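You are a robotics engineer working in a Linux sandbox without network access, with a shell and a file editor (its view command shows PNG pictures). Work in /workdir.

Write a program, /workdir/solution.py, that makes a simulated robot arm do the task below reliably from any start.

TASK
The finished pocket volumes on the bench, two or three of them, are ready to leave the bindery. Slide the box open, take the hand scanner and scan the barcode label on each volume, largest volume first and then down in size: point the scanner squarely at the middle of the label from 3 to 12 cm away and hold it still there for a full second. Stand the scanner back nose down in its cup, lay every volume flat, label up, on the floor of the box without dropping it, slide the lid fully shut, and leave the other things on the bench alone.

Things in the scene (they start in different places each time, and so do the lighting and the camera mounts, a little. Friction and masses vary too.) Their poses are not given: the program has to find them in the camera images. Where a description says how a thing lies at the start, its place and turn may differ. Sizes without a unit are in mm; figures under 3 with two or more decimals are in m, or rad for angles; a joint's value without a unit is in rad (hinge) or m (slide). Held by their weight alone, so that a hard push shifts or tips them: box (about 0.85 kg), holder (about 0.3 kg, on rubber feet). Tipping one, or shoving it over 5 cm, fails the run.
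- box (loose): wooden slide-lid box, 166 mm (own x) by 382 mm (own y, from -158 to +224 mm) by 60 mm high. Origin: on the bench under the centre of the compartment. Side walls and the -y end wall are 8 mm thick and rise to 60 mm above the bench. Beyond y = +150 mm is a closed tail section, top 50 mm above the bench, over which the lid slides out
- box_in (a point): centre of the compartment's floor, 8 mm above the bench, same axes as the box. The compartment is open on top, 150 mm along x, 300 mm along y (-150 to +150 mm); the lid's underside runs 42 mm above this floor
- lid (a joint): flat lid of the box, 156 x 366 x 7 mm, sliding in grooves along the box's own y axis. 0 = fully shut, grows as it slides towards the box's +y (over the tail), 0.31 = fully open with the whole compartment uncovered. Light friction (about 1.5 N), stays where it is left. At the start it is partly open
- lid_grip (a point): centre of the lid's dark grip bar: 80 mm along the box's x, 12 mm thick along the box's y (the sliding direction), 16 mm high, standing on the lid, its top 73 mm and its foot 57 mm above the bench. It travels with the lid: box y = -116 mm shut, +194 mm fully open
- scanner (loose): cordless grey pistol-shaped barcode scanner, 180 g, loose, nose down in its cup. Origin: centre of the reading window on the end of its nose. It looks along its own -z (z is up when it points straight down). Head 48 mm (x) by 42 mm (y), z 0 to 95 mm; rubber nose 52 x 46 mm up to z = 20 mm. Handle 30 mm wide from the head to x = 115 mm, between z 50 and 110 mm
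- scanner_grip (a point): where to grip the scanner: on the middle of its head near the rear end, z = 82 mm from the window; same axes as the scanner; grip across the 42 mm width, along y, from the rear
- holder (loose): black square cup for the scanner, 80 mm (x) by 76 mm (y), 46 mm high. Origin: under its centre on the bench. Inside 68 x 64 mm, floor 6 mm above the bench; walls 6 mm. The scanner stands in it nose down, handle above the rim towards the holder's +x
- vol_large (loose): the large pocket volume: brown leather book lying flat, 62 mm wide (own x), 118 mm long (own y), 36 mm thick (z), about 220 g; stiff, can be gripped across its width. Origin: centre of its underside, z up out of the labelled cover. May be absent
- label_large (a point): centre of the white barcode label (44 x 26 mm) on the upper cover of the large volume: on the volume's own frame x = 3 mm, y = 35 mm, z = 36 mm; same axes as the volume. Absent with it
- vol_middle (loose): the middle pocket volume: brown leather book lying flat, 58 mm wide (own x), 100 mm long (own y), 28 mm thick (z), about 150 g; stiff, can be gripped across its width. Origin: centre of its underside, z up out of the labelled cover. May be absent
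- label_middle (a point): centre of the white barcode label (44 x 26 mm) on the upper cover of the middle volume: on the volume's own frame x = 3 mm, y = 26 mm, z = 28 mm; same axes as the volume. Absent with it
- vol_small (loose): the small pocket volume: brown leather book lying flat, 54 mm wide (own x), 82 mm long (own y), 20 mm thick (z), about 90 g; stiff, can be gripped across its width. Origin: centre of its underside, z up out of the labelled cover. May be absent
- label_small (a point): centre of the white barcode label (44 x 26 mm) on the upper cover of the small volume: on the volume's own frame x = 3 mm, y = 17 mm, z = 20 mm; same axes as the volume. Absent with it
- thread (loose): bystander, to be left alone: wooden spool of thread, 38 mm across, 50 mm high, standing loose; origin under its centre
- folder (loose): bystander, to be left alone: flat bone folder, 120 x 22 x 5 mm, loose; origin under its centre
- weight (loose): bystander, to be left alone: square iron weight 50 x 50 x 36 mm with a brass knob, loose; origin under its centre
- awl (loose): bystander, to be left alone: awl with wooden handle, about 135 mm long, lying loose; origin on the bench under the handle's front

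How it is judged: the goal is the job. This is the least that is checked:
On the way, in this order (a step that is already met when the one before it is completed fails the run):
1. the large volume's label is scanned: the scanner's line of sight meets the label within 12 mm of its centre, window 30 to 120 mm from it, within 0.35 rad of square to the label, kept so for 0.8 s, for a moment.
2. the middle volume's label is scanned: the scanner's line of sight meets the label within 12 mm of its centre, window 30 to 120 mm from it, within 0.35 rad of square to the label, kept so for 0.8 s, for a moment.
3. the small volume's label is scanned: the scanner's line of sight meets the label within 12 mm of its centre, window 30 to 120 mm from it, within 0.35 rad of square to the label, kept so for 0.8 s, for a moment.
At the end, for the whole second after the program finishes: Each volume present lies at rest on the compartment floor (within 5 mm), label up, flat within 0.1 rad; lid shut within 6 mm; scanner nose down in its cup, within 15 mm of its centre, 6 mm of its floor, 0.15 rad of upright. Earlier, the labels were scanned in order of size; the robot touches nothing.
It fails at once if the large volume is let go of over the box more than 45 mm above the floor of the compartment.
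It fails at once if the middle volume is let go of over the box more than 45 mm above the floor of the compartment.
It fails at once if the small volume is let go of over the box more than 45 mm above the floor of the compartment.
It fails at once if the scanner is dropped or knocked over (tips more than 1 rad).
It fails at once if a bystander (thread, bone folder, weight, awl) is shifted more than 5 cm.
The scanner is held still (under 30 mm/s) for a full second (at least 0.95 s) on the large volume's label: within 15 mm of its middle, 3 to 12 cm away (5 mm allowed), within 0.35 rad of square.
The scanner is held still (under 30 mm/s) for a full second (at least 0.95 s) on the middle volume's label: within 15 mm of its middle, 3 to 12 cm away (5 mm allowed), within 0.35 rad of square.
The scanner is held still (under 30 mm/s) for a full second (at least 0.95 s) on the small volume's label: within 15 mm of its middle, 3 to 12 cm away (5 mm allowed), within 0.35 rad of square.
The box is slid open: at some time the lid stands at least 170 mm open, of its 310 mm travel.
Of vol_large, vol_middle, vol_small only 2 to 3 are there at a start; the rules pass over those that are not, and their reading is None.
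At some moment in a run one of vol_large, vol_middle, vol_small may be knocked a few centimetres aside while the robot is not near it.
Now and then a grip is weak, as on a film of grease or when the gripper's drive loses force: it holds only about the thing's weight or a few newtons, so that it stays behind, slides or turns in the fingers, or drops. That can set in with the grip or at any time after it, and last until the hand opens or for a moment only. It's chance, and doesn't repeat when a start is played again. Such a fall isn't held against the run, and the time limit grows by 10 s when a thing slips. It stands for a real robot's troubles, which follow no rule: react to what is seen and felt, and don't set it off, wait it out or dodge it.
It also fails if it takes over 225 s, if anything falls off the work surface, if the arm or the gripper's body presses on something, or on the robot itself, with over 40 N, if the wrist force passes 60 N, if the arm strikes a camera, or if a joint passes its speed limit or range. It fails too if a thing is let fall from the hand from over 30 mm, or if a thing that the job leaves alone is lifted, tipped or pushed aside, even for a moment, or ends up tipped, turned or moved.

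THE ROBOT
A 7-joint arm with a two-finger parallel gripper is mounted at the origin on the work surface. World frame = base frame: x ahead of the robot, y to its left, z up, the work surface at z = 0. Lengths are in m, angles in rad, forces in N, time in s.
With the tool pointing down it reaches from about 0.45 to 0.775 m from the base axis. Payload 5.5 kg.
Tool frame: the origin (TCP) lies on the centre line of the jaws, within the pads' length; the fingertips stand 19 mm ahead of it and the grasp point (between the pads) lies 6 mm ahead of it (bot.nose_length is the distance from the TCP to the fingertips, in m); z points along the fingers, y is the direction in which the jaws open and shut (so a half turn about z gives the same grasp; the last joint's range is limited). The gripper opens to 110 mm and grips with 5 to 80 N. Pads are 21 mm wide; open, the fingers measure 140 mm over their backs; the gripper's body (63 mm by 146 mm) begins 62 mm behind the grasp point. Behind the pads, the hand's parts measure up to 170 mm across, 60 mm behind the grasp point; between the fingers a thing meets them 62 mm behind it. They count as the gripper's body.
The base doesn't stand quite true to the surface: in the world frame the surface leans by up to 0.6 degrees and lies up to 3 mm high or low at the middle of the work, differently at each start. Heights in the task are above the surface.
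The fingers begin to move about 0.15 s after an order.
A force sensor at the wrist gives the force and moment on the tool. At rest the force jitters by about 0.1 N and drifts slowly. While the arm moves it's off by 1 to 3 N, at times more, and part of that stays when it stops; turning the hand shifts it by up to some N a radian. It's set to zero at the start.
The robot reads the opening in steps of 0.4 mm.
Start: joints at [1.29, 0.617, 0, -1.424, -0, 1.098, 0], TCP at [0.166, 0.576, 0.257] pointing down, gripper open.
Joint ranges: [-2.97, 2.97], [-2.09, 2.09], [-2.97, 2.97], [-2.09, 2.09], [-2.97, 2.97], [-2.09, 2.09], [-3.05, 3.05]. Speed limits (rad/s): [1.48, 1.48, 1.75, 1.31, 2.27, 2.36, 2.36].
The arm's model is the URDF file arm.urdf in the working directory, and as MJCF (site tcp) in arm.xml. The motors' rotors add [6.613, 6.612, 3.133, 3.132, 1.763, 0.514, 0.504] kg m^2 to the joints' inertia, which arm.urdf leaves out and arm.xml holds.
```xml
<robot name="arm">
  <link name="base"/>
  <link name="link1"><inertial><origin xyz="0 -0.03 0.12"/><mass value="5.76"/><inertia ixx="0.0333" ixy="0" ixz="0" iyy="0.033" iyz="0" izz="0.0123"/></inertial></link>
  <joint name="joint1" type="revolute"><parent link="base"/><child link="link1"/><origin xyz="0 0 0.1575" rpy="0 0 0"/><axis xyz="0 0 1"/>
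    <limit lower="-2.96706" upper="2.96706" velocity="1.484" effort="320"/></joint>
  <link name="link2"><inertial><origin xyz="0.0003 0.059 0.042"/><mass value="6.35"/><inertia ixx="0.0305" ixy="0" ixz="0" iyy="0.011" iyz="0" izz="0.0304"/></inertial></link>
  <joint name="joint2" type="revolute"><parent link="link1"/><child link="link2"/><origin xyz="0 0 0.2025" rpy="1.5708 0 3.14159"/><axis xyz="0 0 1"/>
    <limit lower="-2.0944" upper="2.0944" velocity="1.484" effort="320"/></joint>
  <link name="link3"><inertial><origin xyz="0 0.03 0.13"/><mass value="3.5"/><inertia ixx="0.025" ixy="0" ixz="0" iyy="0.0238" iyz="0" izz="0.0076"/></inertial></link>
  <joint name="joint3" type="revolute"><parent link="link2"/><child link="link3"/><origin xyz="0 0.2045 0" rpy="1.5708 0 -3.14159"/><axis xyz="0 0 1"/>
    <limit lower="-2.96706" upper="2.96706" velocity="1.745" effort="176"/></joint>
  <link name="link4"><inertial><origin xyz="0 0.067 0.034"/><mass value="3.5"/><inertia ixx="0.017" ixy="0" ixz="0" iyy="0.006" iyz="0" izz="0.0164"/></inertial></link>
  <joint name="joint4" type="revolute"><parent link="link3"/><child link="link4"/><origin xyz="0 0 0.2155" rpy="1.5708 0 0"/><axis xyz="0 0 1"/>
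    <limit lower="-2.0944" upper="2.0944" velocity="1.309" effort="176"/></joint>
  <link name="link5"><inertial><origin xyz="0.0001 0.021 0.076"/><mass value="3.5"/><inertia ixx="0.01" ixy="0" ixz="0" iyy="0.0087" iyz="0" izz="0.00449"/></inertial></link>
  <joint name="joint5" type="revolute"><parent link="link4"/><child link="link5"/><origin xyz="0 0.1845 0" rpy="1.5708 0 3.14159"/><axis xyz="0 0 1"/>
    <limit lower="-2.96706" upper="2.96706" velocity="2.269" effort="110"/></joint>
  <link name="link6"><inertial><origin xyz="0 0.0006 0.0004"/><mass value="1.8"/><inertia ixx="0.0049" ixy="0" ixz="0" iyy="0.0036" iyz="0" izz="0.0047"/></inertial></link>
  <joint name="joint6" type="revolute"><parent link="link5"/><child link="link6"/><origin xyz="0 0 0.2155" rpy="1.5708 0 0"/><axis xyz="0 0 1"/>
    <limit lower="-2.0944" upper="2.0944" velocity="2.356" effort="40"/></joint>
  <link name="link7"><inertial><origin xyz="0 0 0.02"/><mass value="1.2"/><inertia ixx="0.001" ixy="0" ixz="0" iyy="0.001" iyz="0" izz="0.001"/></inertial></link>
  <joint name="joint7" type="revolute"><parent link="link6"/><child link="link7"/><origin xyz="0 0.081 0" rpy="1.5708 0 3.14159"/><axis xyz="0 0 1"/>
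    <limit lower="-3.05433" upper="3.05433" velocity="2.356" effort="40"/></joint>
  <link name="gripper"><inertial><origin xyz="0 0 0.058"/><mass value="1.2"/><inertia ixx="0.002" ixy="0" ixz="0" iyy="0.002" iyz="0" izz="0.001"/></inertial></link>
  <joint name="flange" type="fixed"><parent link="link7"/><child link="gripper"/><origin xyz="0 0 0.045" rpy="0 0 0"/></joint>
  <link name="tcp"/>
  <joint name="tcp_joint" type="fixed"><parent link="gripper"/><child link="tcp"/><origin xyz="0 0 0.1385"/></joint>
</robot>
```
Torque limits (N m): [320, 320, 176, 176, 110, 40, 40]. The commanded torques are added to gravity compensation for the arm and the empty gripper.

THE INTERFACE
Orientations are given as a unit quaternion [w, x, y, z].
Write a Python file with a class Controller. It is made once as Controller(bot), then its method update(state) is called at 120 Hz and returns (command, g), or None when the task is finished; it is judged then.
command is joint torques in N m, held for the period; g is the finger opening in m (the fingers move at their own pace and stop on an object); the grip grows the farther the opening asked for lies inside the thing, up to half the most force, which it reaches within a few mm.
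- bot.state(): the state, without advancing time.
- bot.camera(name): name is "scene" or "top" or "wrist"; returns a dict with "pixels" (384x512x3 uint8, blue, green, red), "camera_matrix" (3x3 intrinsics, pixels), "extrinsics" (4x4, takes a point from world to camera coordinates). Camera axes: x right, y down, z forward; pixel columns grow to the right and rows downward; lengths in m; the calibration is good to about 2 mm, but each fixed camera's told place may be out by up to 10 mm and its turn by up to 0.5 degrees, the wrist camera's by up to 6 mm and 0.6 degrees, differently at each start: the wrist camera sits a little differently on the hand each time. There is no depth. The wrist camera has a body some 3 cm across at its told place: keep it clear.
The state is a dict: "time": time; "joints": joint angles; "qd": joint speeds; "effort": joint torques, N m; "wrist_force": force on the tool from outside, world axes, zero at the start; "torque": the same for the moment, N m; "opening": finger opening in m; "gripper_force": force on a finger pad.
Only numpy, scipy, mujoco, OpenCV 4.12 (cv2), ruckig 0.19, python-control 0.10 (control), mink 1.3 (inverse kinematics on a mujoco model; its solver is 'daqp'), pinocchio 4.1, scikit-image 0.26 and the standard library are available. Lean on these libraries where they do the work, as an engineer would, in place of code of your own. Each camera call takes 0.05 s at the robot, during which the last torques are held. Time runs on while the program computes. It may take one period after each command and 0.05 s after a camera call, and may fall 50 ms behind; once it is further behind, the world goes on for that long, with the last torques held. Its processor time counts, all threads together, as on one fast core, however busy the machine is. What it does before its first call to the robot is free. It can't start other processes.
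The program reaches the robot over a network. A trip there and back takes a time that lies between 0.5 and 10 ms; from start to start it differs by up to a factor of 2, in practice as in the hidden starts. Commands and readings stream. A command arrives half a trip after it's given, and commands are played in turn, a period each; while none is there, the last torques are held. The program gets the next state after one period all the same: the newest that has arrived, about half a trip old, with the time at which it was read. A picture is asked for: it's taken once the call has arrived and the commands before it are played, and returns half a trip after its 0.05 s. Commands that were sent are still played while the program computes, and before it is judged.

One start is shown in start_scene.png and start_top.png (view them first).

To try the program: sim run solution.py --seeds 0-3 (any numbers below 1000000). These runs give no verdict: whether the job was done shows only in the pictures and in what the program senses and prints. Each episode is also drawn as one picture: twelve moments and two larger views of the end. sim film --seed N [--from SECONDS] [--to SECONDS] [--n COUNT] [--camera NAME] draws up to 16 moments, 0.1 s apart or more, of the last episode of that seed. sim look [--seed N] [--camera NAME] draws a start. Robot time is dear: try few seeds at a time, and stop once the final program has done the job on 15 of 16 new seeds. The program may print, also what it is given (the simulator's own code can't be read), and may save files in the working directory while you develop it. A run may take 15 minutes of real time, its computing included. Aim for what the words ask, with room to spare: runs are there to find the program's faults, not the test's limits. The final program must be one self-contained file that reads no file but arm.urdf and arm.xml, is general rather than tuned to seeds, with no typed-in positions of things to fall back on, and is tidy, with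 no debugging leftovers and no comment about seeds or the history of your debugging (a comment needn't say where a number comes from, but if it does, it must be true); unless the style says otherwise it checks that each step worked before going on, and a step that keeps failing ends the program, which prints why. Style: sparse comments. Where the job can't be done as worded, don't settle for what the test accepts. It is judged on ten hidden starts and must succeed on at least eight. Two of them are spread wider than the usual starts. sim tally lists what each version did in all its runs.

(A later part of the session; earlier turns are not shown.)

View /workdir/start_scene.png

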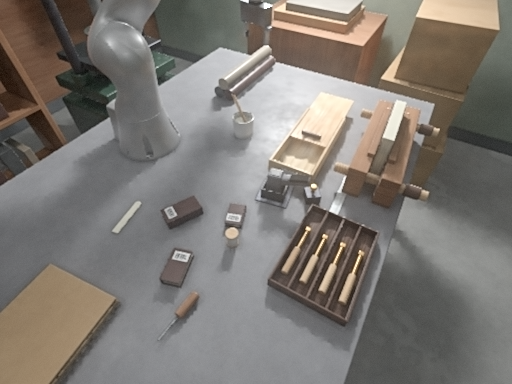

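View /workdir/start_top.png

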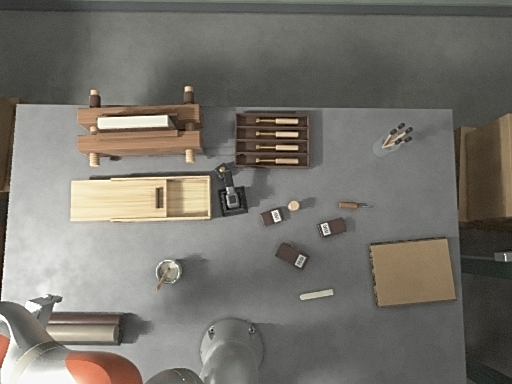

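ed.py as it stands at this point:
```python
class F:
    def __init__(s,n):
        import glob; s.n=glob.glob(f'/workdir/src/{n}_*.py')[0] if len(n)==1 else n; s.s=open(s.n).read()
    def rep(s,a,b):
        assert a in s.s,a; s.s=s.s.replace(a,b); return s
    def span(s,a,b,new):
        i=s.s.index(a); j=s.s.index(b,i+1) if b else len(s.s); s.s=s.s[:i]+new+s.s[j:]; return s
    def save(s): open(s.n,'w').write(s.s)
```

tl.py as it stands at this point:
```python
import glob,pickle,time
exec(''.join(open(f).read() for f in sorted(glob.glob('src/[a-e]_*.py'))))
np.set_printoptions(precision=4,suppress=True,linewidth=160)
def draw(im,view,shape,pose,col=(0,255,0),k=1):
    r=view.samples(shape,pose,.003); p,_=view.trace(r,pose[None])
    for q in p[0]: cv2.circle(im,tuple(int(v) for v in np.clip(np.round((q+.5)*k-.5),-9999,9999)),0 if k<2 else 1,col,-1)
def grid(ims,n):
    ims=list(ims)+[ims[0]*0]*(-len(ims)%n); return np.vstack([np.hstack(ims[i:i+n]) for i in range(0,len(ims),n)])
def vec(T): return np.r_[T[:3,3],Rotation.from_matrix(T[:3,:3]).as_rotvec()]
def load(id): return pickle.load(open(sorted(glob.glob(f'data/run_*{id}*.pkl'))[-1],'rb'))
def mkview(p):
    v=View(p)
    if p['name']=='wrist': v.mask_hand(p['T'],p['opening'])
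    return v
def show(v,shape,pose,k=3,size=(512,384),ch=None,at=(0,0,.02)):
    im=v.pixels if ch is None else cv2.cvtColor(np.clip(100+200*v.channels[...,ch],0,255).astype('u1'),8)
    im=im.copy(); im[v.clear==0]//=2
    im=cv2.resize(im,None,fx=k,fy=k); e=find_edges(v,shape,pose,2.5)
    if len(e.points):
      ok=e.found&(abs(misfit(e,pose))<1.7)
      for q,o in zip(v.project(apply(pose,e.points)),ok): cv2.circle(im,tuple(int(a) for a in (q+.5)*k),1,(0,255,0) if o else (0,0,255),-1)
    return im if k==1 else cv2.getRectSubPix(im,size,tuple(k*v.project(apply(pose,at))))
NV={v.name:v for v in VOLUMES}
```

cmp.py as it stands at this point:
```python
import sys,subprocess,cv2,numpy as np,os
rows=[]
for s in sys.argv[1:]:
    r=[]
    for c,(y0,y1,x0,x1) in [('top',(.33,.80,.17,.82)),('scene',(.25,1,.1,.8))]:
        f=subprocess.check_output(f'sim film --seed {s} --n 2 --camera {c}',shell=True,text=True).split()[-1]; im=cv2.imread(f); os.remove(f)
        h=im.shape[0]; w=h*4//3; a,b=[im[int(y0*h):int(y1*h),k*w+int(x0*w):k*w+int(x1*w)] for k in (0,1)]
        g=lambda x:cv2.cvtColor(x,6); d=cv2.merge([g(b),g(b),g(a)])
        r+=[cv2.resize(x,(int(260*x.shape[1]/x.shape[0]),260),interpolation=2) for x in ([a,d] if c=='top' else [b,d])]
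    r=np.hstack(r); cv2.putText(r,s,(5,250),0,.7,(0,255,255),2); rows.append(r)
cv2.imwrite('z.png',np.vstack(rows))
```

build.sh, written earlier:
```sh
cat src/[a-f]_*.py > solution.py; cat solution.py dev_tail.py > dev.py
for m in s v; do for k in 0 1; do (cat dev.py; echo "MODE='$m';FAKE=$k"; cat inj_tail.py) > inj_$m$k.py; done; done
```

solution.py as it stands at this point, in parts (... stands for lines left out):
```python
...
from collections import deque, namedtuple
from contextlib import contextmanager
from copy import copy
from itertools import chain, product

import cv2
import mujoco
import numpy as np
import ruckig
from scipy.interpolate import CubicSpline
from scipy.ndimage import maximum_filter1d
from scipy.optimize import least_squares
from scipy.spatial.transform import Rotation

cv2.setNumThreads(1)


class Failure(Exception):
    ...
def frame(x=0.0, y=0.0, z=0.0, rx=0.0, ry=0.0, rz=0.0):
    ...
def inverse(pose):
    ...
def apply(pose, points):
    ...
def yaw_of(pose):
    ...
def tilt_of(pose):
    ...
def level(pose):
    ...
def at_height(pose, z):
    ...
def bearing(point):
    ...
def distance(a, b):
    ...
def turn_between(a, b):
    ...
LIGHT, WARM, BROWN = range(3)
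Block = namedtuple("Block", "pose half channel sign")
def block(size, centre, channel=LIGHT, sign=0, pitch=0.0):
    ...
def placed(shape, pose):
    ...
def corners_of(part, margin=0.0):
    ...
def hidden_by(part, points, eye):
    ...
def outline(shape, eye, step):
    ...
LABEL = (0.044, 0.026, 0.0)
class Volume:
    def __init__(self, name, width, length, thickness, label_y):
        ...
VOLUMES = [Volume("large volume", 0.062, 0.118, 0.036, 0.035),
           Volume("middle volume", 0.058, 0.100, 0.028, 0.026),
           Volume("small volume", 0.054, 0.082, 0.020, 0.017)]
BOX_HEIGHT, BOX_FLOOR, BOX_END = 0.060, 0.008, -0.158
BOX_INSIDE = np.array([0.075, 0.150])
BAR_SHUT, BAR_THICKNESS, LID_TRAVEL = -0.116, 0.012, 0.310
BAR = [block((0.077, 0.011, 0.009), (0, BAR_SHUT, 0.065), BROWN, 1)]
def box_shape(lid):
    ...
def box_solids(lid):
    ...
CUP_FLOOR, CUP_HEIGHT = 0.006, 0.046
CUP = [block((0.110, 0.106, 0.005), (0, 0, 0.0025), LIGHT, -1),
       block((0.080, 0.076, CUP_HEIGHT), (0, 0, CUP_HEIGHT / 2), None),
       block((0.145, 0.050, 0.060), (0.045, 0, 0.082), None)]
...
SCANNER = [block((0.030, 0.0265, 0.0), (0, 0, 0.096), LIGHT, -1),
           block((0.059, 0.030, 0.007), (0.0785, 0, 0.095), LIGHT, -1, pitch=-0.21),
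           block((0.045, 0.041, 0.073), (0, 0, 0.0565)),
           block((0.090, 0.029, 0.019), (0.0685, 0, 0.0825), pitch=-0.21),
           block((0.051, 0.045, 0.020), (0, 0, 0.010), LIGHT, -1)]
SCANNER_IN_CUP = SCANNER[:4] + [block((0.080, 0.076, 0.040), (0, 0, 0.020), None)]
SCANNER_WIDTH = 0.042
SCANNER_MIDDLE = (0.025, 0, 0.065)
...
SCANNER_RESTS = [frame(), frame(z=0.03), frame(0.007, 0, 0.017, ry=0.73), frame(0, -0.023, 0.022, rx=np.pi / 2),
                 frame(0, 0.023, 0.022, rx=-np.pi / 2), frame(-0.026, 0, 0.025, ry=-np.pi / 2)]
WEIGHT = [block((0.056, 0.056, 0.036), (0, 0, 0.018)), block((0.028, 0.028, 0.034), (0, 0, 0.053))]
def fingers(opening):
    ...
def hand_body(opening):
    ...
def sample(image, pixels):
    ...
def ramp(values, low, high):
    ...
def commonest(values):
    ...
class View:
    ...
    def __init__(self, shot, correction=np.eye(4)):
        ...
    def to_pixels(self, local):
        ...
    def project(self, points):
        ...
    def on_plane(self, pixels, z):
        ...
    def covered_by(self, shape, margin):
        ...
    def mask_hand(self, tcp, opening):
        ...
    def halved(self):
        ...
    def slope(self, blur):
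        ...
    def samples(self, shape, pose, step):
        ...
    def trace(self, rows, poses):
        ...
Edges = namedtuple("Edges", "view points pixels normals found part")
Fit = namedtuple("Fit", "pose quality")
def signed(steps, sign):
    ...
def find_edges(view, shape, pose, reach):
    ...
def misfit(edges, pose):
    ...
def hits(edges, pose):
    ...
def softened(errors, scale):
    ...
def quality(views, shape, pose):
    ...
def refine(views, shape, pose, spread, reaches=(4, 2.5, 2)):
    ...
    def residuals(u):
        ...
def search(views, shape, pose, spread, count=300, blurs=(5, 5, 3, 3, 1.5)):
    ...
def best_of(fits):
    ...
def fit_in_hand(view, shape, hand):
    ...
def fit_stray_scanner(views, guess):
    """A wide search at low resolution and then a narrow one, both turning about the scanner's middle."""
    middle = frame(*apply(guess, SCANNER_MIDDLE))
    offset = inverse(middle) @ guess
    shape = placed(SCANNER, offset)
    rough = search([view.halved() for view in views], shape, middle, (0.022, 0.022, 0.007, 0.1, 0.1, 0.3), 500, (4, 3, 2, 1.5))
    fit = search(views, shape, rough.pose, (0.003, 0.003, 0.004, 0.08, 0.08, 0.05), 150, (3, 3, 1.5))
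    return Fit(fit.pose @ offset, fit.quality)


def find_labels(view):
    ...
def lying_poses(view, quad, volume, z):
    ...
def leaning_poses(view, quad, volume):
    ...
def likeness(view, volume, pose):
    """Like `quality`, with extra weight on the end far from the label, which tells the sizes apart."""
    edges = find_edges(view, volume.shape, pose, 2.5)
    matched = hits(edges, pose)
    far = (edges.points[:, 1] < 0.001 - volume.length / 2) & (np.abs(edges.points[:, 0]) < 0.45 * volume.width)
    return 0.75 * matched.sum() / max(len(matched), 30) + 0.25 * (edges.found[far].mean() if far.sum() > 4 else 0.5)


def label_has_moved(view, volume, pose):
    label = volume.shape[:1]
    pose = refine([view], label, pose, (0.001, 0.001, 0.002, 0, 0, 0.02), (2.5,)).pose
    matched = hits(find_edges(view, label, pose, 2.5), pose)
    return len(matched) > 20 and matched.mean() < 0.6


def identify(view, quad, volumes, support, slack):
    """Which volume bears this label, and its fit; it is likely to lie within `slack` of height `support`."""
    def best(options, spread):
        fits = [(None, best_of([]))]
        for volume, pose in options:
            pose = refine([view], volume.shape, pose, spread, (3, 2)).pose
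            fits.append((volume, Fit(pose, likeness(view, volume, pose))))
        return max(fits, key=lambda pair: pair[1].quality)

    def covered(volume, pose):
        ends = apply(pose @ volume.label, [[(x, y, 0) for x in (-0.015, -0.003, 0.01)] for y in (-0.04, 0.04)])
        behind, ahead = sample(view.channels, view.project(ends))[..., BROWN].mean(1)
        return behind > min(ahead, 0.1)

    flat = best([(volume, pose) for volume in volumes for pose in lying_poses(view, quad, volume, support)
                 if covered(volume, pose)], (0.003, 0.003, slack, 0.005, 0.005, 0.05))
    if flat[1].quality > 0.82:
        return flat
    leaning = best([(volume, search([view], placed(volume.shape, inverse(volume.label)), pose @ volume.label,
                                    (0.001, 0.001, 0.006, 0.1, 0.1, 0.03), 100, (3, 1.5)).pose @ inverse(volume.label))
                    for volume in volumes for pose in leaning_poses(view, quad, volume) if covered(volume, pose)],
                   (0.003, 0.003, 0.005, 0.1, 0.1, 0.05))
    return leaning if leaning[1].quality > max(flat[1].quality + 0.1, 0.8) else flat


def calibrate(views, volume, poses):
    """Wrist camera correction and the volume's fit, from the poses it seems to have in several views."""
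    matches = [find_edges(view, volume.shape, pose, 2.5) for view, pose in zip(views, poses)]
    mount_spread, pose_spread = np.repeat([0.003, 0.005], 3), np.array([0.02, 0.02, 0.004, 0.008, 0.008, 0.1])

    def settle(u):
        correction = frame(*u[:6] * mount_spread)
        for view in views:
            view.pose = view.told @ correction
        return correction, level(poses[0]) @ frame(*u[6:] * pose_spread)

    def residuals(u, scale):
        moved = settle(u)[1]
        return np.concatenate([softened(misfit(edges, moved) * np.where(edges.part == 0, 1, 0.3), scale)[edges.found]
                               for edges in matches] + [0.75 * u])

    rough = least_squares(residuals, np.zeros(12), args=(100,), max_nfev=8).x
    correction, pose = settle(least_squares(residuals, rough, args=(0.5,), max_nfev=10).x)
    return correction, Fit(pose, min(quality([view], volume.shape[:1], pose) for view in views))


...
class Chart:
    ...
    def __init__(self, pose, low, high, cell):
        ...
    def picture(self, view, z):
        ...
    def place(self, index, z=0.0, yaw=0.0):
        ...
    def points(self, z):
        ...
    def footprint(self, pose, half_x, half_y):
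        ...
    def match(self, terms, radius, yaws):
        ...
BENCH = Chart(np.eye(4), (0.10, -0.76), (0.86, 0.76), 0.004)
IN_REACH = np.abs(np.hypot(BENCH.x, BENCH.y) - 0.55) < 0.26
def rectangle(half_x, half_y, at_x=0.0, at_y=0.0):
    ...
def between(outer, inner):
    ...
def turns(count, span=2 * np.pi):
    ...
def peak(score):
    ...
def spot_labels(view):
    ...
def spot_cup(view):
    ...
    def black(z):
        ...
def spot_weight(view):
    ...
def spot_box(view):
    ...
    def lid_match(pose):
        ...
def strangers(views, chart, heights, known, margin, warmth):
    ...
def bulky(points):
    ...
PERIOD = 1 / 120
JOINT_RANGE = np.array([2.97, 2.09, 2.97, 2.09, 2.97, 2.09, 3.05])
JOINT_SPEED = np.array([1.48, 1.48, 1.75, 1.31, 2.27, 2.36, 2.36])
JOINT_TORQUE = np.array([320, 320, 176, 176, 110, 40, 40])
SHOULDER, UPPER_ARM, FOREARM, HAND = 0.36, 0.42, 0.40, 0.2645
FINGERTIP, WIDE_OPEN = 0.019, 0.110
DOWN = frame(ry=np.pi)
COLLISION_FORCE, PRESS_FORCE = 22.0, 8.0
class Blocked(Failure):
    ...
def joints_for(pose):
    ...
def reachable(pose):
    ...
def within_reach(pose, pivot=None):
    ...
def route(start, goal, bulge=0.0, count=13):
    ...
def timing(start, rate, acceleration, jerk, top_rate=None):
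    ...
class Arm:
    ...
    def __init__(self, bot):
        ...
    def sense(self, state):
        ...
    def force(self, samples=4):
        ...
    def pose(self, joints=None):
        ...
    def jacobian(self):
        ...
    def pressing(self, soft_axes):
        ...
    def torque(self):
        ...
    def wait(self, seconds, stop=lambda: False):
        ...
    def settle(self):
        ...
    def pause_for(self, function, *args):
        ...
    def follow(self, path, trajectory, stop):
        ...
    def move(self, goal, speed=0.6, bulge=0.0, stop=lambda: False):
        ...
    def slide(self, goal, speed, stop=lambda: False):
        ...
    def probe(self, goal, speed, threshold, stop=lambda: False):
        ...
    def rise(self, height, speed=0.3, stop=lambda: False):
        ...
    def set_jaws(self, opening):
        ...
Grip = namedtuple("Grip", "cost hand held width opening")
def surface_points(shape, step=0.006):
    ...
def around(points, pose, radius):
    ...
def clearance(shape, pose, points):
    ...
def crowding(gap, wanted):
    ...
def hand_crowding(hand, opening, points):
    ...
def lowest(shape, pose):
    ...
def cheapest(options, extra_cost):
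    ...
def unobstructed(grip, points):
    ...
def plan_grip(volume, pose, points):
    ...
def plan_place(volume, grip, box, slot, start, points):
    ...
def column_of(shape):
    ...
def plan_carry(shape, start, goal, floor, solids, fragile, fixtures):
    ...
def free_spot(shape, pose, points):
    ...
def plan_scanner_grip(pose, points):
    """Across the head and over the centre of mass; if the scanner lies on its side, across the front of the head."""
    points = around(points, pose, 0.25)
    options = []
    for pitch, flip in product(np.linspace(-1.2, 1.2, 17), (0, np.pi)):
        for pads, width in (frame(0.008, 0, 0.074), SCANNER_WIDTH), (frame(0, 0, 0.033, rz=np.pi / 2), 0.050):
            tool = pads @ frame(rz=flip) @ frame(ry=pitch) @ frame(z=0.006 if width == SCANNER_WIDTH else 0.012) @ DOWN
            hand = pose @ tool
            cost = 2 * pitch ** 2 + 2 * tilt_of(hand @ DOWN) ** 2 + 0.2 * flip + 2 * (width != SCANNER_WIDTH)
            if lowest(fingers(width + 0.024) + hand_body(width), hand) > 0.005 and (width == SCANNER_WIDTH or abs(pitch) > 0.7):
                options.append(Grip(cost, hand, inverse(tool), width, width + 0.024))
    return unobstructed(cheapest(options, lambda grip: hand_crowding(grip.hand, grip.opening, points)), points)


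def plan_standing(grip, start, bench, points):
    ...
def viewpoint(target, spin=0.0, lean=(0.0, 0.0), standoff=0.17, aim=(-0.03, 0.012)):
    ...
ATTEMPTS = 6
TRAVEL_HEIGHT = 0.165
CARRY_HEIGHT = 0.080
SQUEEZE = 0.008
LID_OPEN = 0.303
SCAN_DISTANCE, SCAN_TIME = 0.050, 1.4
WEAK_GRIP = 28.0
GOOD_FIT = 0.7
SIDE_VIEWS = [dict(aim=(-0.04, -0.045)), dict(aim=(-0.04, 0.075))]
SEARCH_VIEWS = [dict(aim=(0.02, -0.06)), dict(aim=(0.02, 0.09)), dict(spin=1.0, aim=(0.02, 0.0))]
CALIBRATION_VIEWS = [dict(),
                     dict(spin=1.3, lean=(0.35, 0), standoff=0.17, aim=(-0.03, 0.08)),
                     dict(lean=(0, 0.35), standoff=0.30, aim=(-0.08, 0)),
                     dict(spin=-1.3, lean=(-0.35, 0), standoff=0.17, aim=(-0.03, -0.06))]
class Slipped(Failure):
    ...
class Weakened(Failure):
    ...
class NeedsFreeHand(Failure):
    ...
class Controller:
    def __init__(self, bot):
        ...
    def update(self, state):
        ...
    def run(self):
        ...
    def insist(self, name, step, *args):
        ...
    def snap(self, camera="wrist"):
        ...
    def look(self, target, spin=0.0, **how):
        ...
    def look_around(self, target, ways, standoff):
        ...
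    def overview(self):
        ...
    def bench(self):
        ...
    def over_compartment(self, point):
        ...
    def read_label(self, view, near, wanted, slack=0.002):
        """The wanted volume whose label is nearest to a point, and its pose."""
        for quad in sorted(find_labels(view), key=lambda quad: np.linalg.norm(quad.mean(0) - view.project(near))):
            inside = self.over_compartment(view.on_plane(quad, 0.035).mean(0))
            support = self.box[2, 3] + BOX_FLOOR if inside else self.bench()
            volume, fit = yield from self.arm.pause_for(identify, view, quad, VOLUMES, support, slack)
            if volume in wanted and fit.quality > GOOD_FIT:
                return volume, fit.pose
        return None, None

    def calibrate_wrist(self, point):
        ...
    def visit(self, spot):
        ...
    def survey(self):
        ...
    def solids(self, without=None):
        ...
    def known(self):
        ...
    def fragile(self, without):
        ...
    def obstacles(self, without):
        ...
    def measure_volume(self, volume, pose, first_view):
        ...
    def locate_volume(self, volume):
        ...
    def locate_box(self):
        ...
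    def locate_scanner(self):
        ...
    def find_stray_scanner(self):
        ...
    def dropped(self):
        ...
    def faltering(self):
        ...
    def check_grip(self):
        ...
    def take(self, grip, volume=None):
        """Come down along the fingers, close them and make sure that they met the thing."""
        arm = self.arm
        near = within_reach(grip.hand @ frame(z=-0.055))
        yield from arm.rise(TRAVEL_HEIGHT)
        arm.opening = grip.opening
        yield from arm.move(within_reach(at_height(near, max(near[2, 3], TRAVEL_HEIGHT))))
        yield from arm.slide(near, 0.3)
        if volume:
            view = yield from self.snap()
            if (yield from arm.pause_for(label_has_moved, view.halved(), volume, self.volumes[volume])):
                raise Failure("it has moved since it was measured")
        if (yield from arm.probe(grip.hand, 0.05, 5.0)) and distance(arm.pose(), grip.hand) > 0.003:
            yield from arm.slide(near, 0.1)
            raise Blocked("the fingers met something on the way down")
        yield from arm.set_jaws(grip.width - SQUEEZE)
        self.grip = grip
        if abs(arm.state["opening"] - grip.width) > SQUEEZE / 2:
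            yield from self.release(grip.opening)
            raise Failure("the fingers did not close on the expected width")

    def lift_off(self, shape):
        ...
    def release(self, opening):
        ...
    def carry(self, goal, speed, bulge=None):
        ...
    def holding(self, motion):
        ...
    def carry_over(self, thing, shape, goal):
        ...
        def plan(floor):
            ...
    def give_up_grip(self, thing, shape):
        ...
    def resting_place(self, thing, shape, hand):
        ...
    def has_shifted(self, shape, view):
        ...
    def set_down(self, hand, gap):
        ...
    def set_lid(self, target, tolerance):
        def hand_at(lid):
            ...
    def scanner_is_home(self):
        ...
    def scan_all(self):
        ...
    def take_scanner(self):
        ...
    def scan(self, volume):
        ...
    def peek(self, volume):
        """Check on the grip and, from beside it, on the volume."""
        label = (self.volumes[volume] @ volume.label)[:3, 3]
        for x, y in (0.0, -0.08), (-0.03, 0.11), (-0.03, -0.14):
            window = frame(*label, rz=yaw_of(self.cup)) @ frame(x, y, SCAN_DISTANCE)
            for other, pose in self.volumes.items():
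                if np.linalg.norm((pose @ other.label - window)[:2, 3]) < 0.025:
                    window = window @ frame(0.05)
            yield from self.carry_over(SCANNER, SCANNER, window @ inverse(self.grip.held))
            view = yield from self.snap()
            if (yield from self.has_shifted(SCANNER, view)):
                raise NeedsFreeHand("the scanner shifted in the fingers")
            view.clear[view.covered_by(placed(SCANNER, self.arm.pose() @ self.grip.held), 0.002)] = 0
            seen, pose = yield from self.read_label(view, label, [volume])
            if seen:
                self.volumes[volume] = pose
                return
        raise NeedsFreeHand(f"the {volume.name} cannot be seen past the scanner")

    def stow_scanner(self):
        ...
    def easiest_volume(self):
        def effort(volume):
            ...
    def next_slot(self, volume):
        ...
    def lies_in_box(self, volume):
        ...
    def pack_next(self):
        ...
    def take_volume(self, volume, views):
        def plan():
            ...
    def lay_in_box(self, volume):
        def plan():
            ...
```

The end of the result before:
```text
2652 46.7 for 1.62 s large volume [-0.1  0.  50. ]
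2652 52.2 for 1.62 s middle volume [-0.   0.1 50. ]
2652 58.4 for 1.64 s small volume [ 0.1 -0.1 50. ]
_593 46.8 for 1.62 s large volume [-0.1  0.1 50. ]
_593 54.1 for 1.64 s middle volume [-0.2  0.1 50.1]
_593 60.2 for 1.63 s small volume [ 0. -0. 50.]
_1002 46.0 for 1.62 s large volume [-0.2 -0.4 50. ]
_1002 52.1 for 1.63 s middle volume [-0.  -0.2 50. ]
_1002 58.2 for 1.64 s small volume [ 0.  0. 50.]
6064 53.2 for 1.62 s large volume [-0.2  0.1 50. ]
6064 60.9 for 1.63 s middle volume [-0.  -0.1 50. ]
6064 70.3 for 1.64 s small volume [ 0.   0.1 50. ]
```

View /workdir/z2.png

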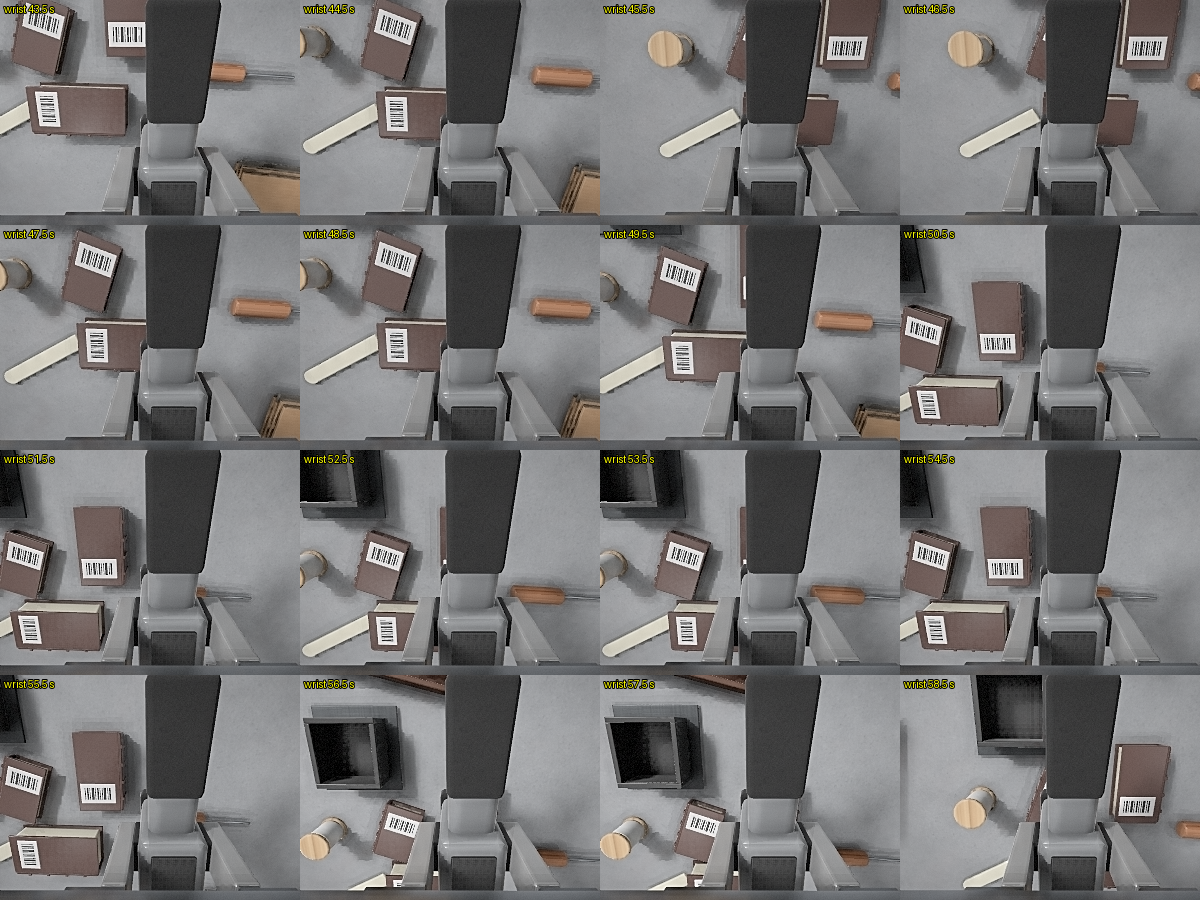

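```bash
cd /workdir; python - <<'EOF'
from ed import F
F('a').rep("from scipy.ndimage import maximum_filter1d\n","").save()
f=F('c')
f.span("def label_has_moved","def identify",'''def label_in_place(view, volume, pose, if_hidden):
    label = volume.shape[:1]
    pose = refine([view], label, pose, (0.001, 0.001, 0.002, 0, 0, 0.02), (2.5,)).pose
    matched = hits(find_edges(view, label, pose, 2.5), pose)
    return matched.mean() > 0.7 if len(matched) > 30 else if_hidden


''')
f.rep('''        return max(fits, key=lambda pair: pair[1].quality)''','''        return max(fits, key=lambda pair: pair[1].quality)''')
f.rep('''    rough = search([view.halved() for view in views], shape, middle,''','''    coarse = [view.halved() for view in views]
    rough = search(coarse, shape, middle,''')
f.rep("def settle(u)","def remount(u)").rep("settle(u)[1]","remount(u)[1]").rep("= settle(least","= remount(least")
f.save()
f=F('f')
f.rep("if (yield from arm.pause_for(label_has_moved, view.halved(), volume, self.volumes[volume])):","if not (yield from arm.pause_for(label_in_place, view.halved(), volume, self.volumes[volume], True)):")
f.rep('''            seen, pose = yield from self.read_label(view, label, [volume])
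''','''            if (yield from self.arm.pause_for(label_in_place, view, volume, self.volumes[volume], False)):
                return
            seen, pose = yield from self.read_label(view, label, [volume])
''')
f.rep('''        for quad in sorted(find_labels(view), key=lambda quad: np.linalg.norm(quad.mean(0) - view.project(near))):
''','''        taken = [view.project((pose @ volume.label)[:3, 3]) for volume, pose in self.volumes.items() if volume not in wanted]
        for quad in sorted(find_labels(view), key=lambda quad: np.linalg.norm(quad.mean(0) - view.project(near))):
            if any(np.linalg.norm(quad.mean(0) - pixel) < 6 for pixel in taken):
                continue
''')
f.save()
F('e').rep('''            if lowest(fingers(width + 0.024) + hand_body(width), hand) > 0.005 and (width == SCANNER_WIDTH or abs(pitch) > 0.7):
''','''            clears_handle = width == SCANNER_WIDTH or abs(pitch) > 0.7
            if clears_handle and lowest(fingers(width + 0.024) + hand_body(width), hand) > 0.005:
''').save()
EOF
sh build.sh; python -m pyflakes solution.py; python - <<'EOF'
from tl import *
import collections; c=collections.Counter()
for id in ['2652','_593','_1002','6064','219151']:
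    for p in load(id)[1]:
        if p['name']!='wrist' or not p['vols']: continue
        n,T=min(p['vols'].items(),key=lambda kv:np.hypot(*(kv[1]-p['T']@frame(y=.08*(p['held'] is not None)))[:2,3]))
        if p['held'] is None and p['T'][2,3]<.1:
            v=mkview(p).halved(); c['near',bool(label_in_place(v,NV[n],T,None))]+=1
            for d in [(.006,0),(0,.006),(0,.026),(.02,0)]: c['shifted',bool(label_in_place(v,NV[n],T@frame(*d),None))]+=1
        elif p['held'] is not None and p['opening']<.045 and np.hypot(*(p['T']-p['cup'])[:2,3])>.02:
            v=mkview(p); c['peek',bool(label_in_place(v,NV[n],T,None))]+=1
            for d in [(.006,0),(0,.006),(0,.026),(.02,0)]: c['peekshift',bool(label_in_place(v,NV[n],T@frame(*d),None))]+=1
print(c)
EOF
sim run solution.py --seeds 2000-2003
```

```text
Counter({('peekshift', False): 74, ('shifted', False): 59, ('peek', True): 22, ('peekshift', True): 22, ('shifted', True): 21, ('near', True): 20, ('peek', False): 2})
seed 2000: ran (122.58 s, 1.72 s of it while the program computed)
  peaks (forces smoothed over 0.04 s; joint_speed as a share of its limit): {'wrist_N': 16.36, 'joint_speed': 0.7}
  printed:
    Done: the volumes are scanned and packed, and the box is shut.
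seed 2001: ran (117.47 s, 1.09 s of it while the program computed)
  peaks (forces smoothed over 0.04 s; joint_speed as a share of its limit): {'wrist_N': 9.01, 'joint_speed': 0.7}
  printed:
    Done: the volumes are scanned and packed, and the box is shut.
seed 2002: ran (119.67 s, 1.33 s of it while the program computed)
  peaks (forces smoothed over 0.04 s; joint_speed as a share of its limit): {'wrist_N': 10.98, 'joint_speed': 0.7}
  printed:
    Done: the volumes are scanned and packed, and the box is shut.
seed 2003: ran (158.17 s, 0.97 s of it while the program computed)
  peaks (forces smoothed over 0.04 s; joint_speed as a share of its limit): {'wrist_N': 13.26, 'joint_speed': 0.7}
  printed:
    Retrying packing a volume: the grip went weak.
    Done: the volumes are scanned and packed, and the box is shut.
seed 2000 drawn, picture: /workdir/pics/film_33_2000.png
seed 2001 drawn, picture: /workdir/pics/film_33_2001.png
seed 2002 drawn, picture: /workdir/pics/film_33_2002.png
seed 2003 drawn, picture: /workdir/pics/film_33_2003.png
4 run
```

```bash
cd /workdir; python - <<'EOF'
from tl import *
import collections; c=collections.defaultdict(list)
def share(view,volume,pose):
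    label=volume.shape[:1]; pose=refine([view],label,pose,(0.001,0.001,0.002,0,0,0.02),(2.5,)).pose; m=hits(find_edges(view,label,pose,2.5),pose); return m.mean() if len(m)>30 else -1
for id in ['2652','_593','_1002','6064','219151','217762_7125','217762_7215','217762_5708','7189']:
    P=load(id)[1]
    for p in P:
        if p['name']!='wrist' or not p['vols']: continue
        n,T=min(p['vols'].items(),key=lambda kv:np.hypot(*(kv[1]@NV[kv[0]].label-p['T']@frame(y=.08*(p['held'] is not None)))[:2,3]))
        if p['held'] is None and p['T'][2,3]<.1: v,k=mkview(p).halved(),'near'
        elif p['held'] is not None and p['opening']<.045 and np.hypot(*(p['T']-p['cup'])[:2,3])>.02: v,k=mkview(p),'peek'
        else: continue
        for d in [(0,0),(.004,0),(.006,0),(-.006,0),(.009,0),(-.009,0),(.02,0),(0,.006)]: c[k,d].append(share(v,NV[n],T@frame(*d)))
for k,v in c.items(): v=np.sort(v); print(k,len(v),v[:6].round(2),v[-3:].round(2))
EOF
```

```text
('peek', (0, 0)) 46 [0.   0.   0.03 0.16 0.26 1.  ] [1. 1. 1.]
('peek', (0.004, 0)) 46 [0.   0.   0.03 0.18 0.32 0.63] [0.82 0.82 0.84]
('peek', (0.006, 0)) 46 [0.   0.   0.   0.13 0.29 0.61] [0.89 0.89 0.89]
('peek', (-0.006, 0)) 46 [0.   0.03 0.05 0.24 0.29 0.71] [0.92 0.95 0.95]
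('peek', (0.009, 0)) 46 [0.   0.   0.   0.11 0.26 0.66] [0.89 0.89 0.92]
('peek', (-0.009, 0)) 46 [0.   0.03 0.03 0.24 0.32 0.66] [0.87 0.87 0.89]
('peek', (0.02, 0)) 46 [0.   0.   0.   0.03 0.18 0.5 ] [0.58 0.68 0.68]
('peek', (0, 0.006)) 46 [0.   0.   0.   0.05 0.18 0.32] [0.55 0.55 0.55]
('near', (0, 0)) 20 [1. 1. 1. 1. 1. 1.] [1. 1. 1.]
('near', (0.004, 0)) 20 [0.63 0.63 0.63 0.63 0.63 0.63] [0.76 0.82 0.82]
('near', (0.006, 0)) 20 [0.71 0.71 0.71 0.71 0.71 0.71] [0.82 0.84 0.87]
('near', (-0.006, 0)) 20 [0.61 0.71 0.71 0.71 0.71 0.71] [0.87 0.89 0.89]
('near', (0.009, 0)) 20 [0.66 0.66 0.66 0.66 0.66 0.66] [0.71 0.84 0.89]
('near', (-0.009, 0)) 20 [0.61 0.63 0.63 0.66 0.66 0.66] [0.82 0.84 0.89]
('near', (0.02, 0)) 20 [-1.   -1.   -1.    0.37  0.37  0.37] [0.53 0.53 0.61]
('near', (0, 0.006)) 20 [0.32 0.32 0.32 0.32 0.32 0.32] [0.39 0.42 1.  ]
```

```bash
cd /workdir; python - <<'EOF'
from ed import F
F('c').span("def label_in_place","def identify",'''def label_in_place(view, volume, pose, if_hidden):
    label = volume.shape[:1]
    fitted = refine([view], label, pose, (0.001, 0.001, 0.002, 0, 0, 0.02), (2.5,)).pose
    edges = find_edges(view, label, fitted, 2.5)
    if len(edges.found) < 30:
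        return if_hidden
    # The bars of the code are edges too, but have no leather beside them.
    beside = edges.pixels + np.multiply.outer((-3, 3), edges.normals)
    outside, inside = sample(view.channels, beside)[..., BROWN]
    return np.mean(hits(edges, fitted) & (outside > inside + 0.1)) > 0.8 and distance(fitted, pose) < 0.005


''').save()
EOF
python - <<'EOF'
from tl import *
import collections; c=collections.defaultdict(collections.Counter)
for id in ['2652','_593','_1002','6064','219151','217762_7125','217762_7215','217762_5708','7189']:
    P=load(id)[1]
    for p,nx in zip(P,P[1:]):
        if p['name']!='wrist' or not p['vols']: continue
        n,T=min(nx['vols'].items(),key=lambda kv:np.hypot(*(kv[1]@NV[kv[0]].label-p['T']@frame(y=.08*(p['held'] is not None)))[:2,3]))
        if p['held'] is None and p['T'][2,3]<.1: v,k=mkview(p).halved(),'near'
        elif p['held'] is not None and p['opening']<.045 and np.hypot(*(p['T']-p['cup'])[:2,3])>.02: v,k=mkview(p),'peek'
        else: continue
        for d in [(0,0),(.0015,0),(.006,0),(-.006,0),(.009,0),(-.009,0),(.02,0),(0,.006)]: c[k,d][str(label_in_place(v,NV[n],T@frame(*d),None))]+=1
for k,v in c.items(): print(k,dict(v))
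EOF
```

```text
('peek', (0, 0)) {'True': 46}
('peek', (0.0015, 0)) {'True': 46}
('peek', (0.006, 0)) {'False': 46}
('peek', (-0.006, 0)) {'False': 46}
('peek', (0.009, 0)) {'False': 46}
('peek', (-0.009, 0)) {'False': 46}
('peek', (0.02, 0)) {'False': 46}
('peek', (0, 0.006)) {'False': 46}
('near', (0, 0)) {'True': 20}
('near', (0.0015, 0)) {'True': 20}
('near', (0.006, 0)) {'False': 20}
('near', (-0.006, 0)) {'False': 20}
('near', (0.009, 0)) {'False': 20}
('near', (-0.009, 0)) {'False': 20}
('near', (0.02, 0)) {'False': 17, 'None': 3}
('near', (0, 0.006)) {'False': 19, 'True': 1}
```

```bash
cd /workdir; python - <<'EOF'
from ed import F
F('c').rep('''    return np.mean(hits(edges, fitted) & (outside > inside + 0.1)) > 0.8 and distance(fitted, pose) < 0.005
''','''    matched = hits(edges, fitted)
    bordered = matched & (outside > inside + 0.1)
    return (matched.mean() > 0.97 or bordered.mean() > 0.8) and distance(fitted, pose) < 0.005
''').save()
EOF
sh build.sh; python -m pyflakes solution.py; md5sum solution.py; sim run solution.py --seeds 3000-3003 | grep -v drawn;  sim run solution.py --seeds 3004-3007 | grep -v drawn; python cmp.py $(seq 3000 3007)
```

View /workdir/z.png

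```text
e5662b3d0f7fb8446265a4a542611dc8  solution.py
seed 3000: ran (119.41 s, 1.8 s of it while the program computed)
  peaks (forces smoothed over 0.04 s; joint_speed as a share of its limit): {'wrist_N': 13.25, 'joint_speed': 0.7}
  printed:
    Done: the volumes are scanned and packed, and the box is shut.
seed 3001: ran (142.64 s, 1.14 s of it while the program computed)
  peaks (forces smoothed over 0.04 s; joint_speed as a share of its limit): {'wrist_N': 12.33, 'joint_speed': 0.7}
  printed:
    Done: the volumes are scanned and packed, and the box is shut.
seed 3002: ran (121.39 s, 1.31 s of it while the program computed)
  peaks (forces smoothed over 0.04 s; joint_speed as a share of its limit): {'wrist_N': 9.71, 'joint_speed': 0.7}
  printed:
    Done: the volumes are scanned and packed, and the box is shut.
seed 3003: ran (150.3 s, 2.05 s of it while the program computed)
  peaks (forces smoothed over 0.04 s; joint_speed as a share of its limit): {'wrist_N': 14.75, 'joint_speed': 0.7}
  printed:
    Done: the volumes are scanned and packed, and the box is shut.
4 run
seed 3004: ran (130.02 s, 1.21 s of it while the program computed)
  peaks (forces smoothed over 0.04 s; joint_speed as a share of its limit): {'wrist_N': 9.55, 'joint_speed': 0.7}
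  printed:
    Retrying packing a volume: the grip went weak.
    Done: the volumes are scanned and packed, and the box is shut.
seed 3005: ran (126.07 s, 1.27 s of it while the program computed)
  peaks (forces smoothed over 0.04 s; joint_speed as a share of its limit): {'wrist_N': 13.03, 'joint_speed': 0.7}
  printed:
    Done: the volumes are scanned and packed, and the box is shut.
seed 3006: ran (144.79 s, 1.4 s of it while the program computed)
  peaks (forces smoothed over 0.04 s; joint_speed as a share of its limit): {'wrist_N': 13.4, 'joint_speed': 0.7}
  printed:
    Done: the volumes are scanned and packed, and the box is shut.
seed 3007: ran (114.92 s, 1.61 s of it while the program computed)
  peaks (forces smoothed over 0.04 s; joint_speed as a share of its limit): {'wrist_N': 8.98, 'joint_speed': 0.7}
  printed:
    Done: the volumes are scanned and packed, and the box is shut.
4 run
```

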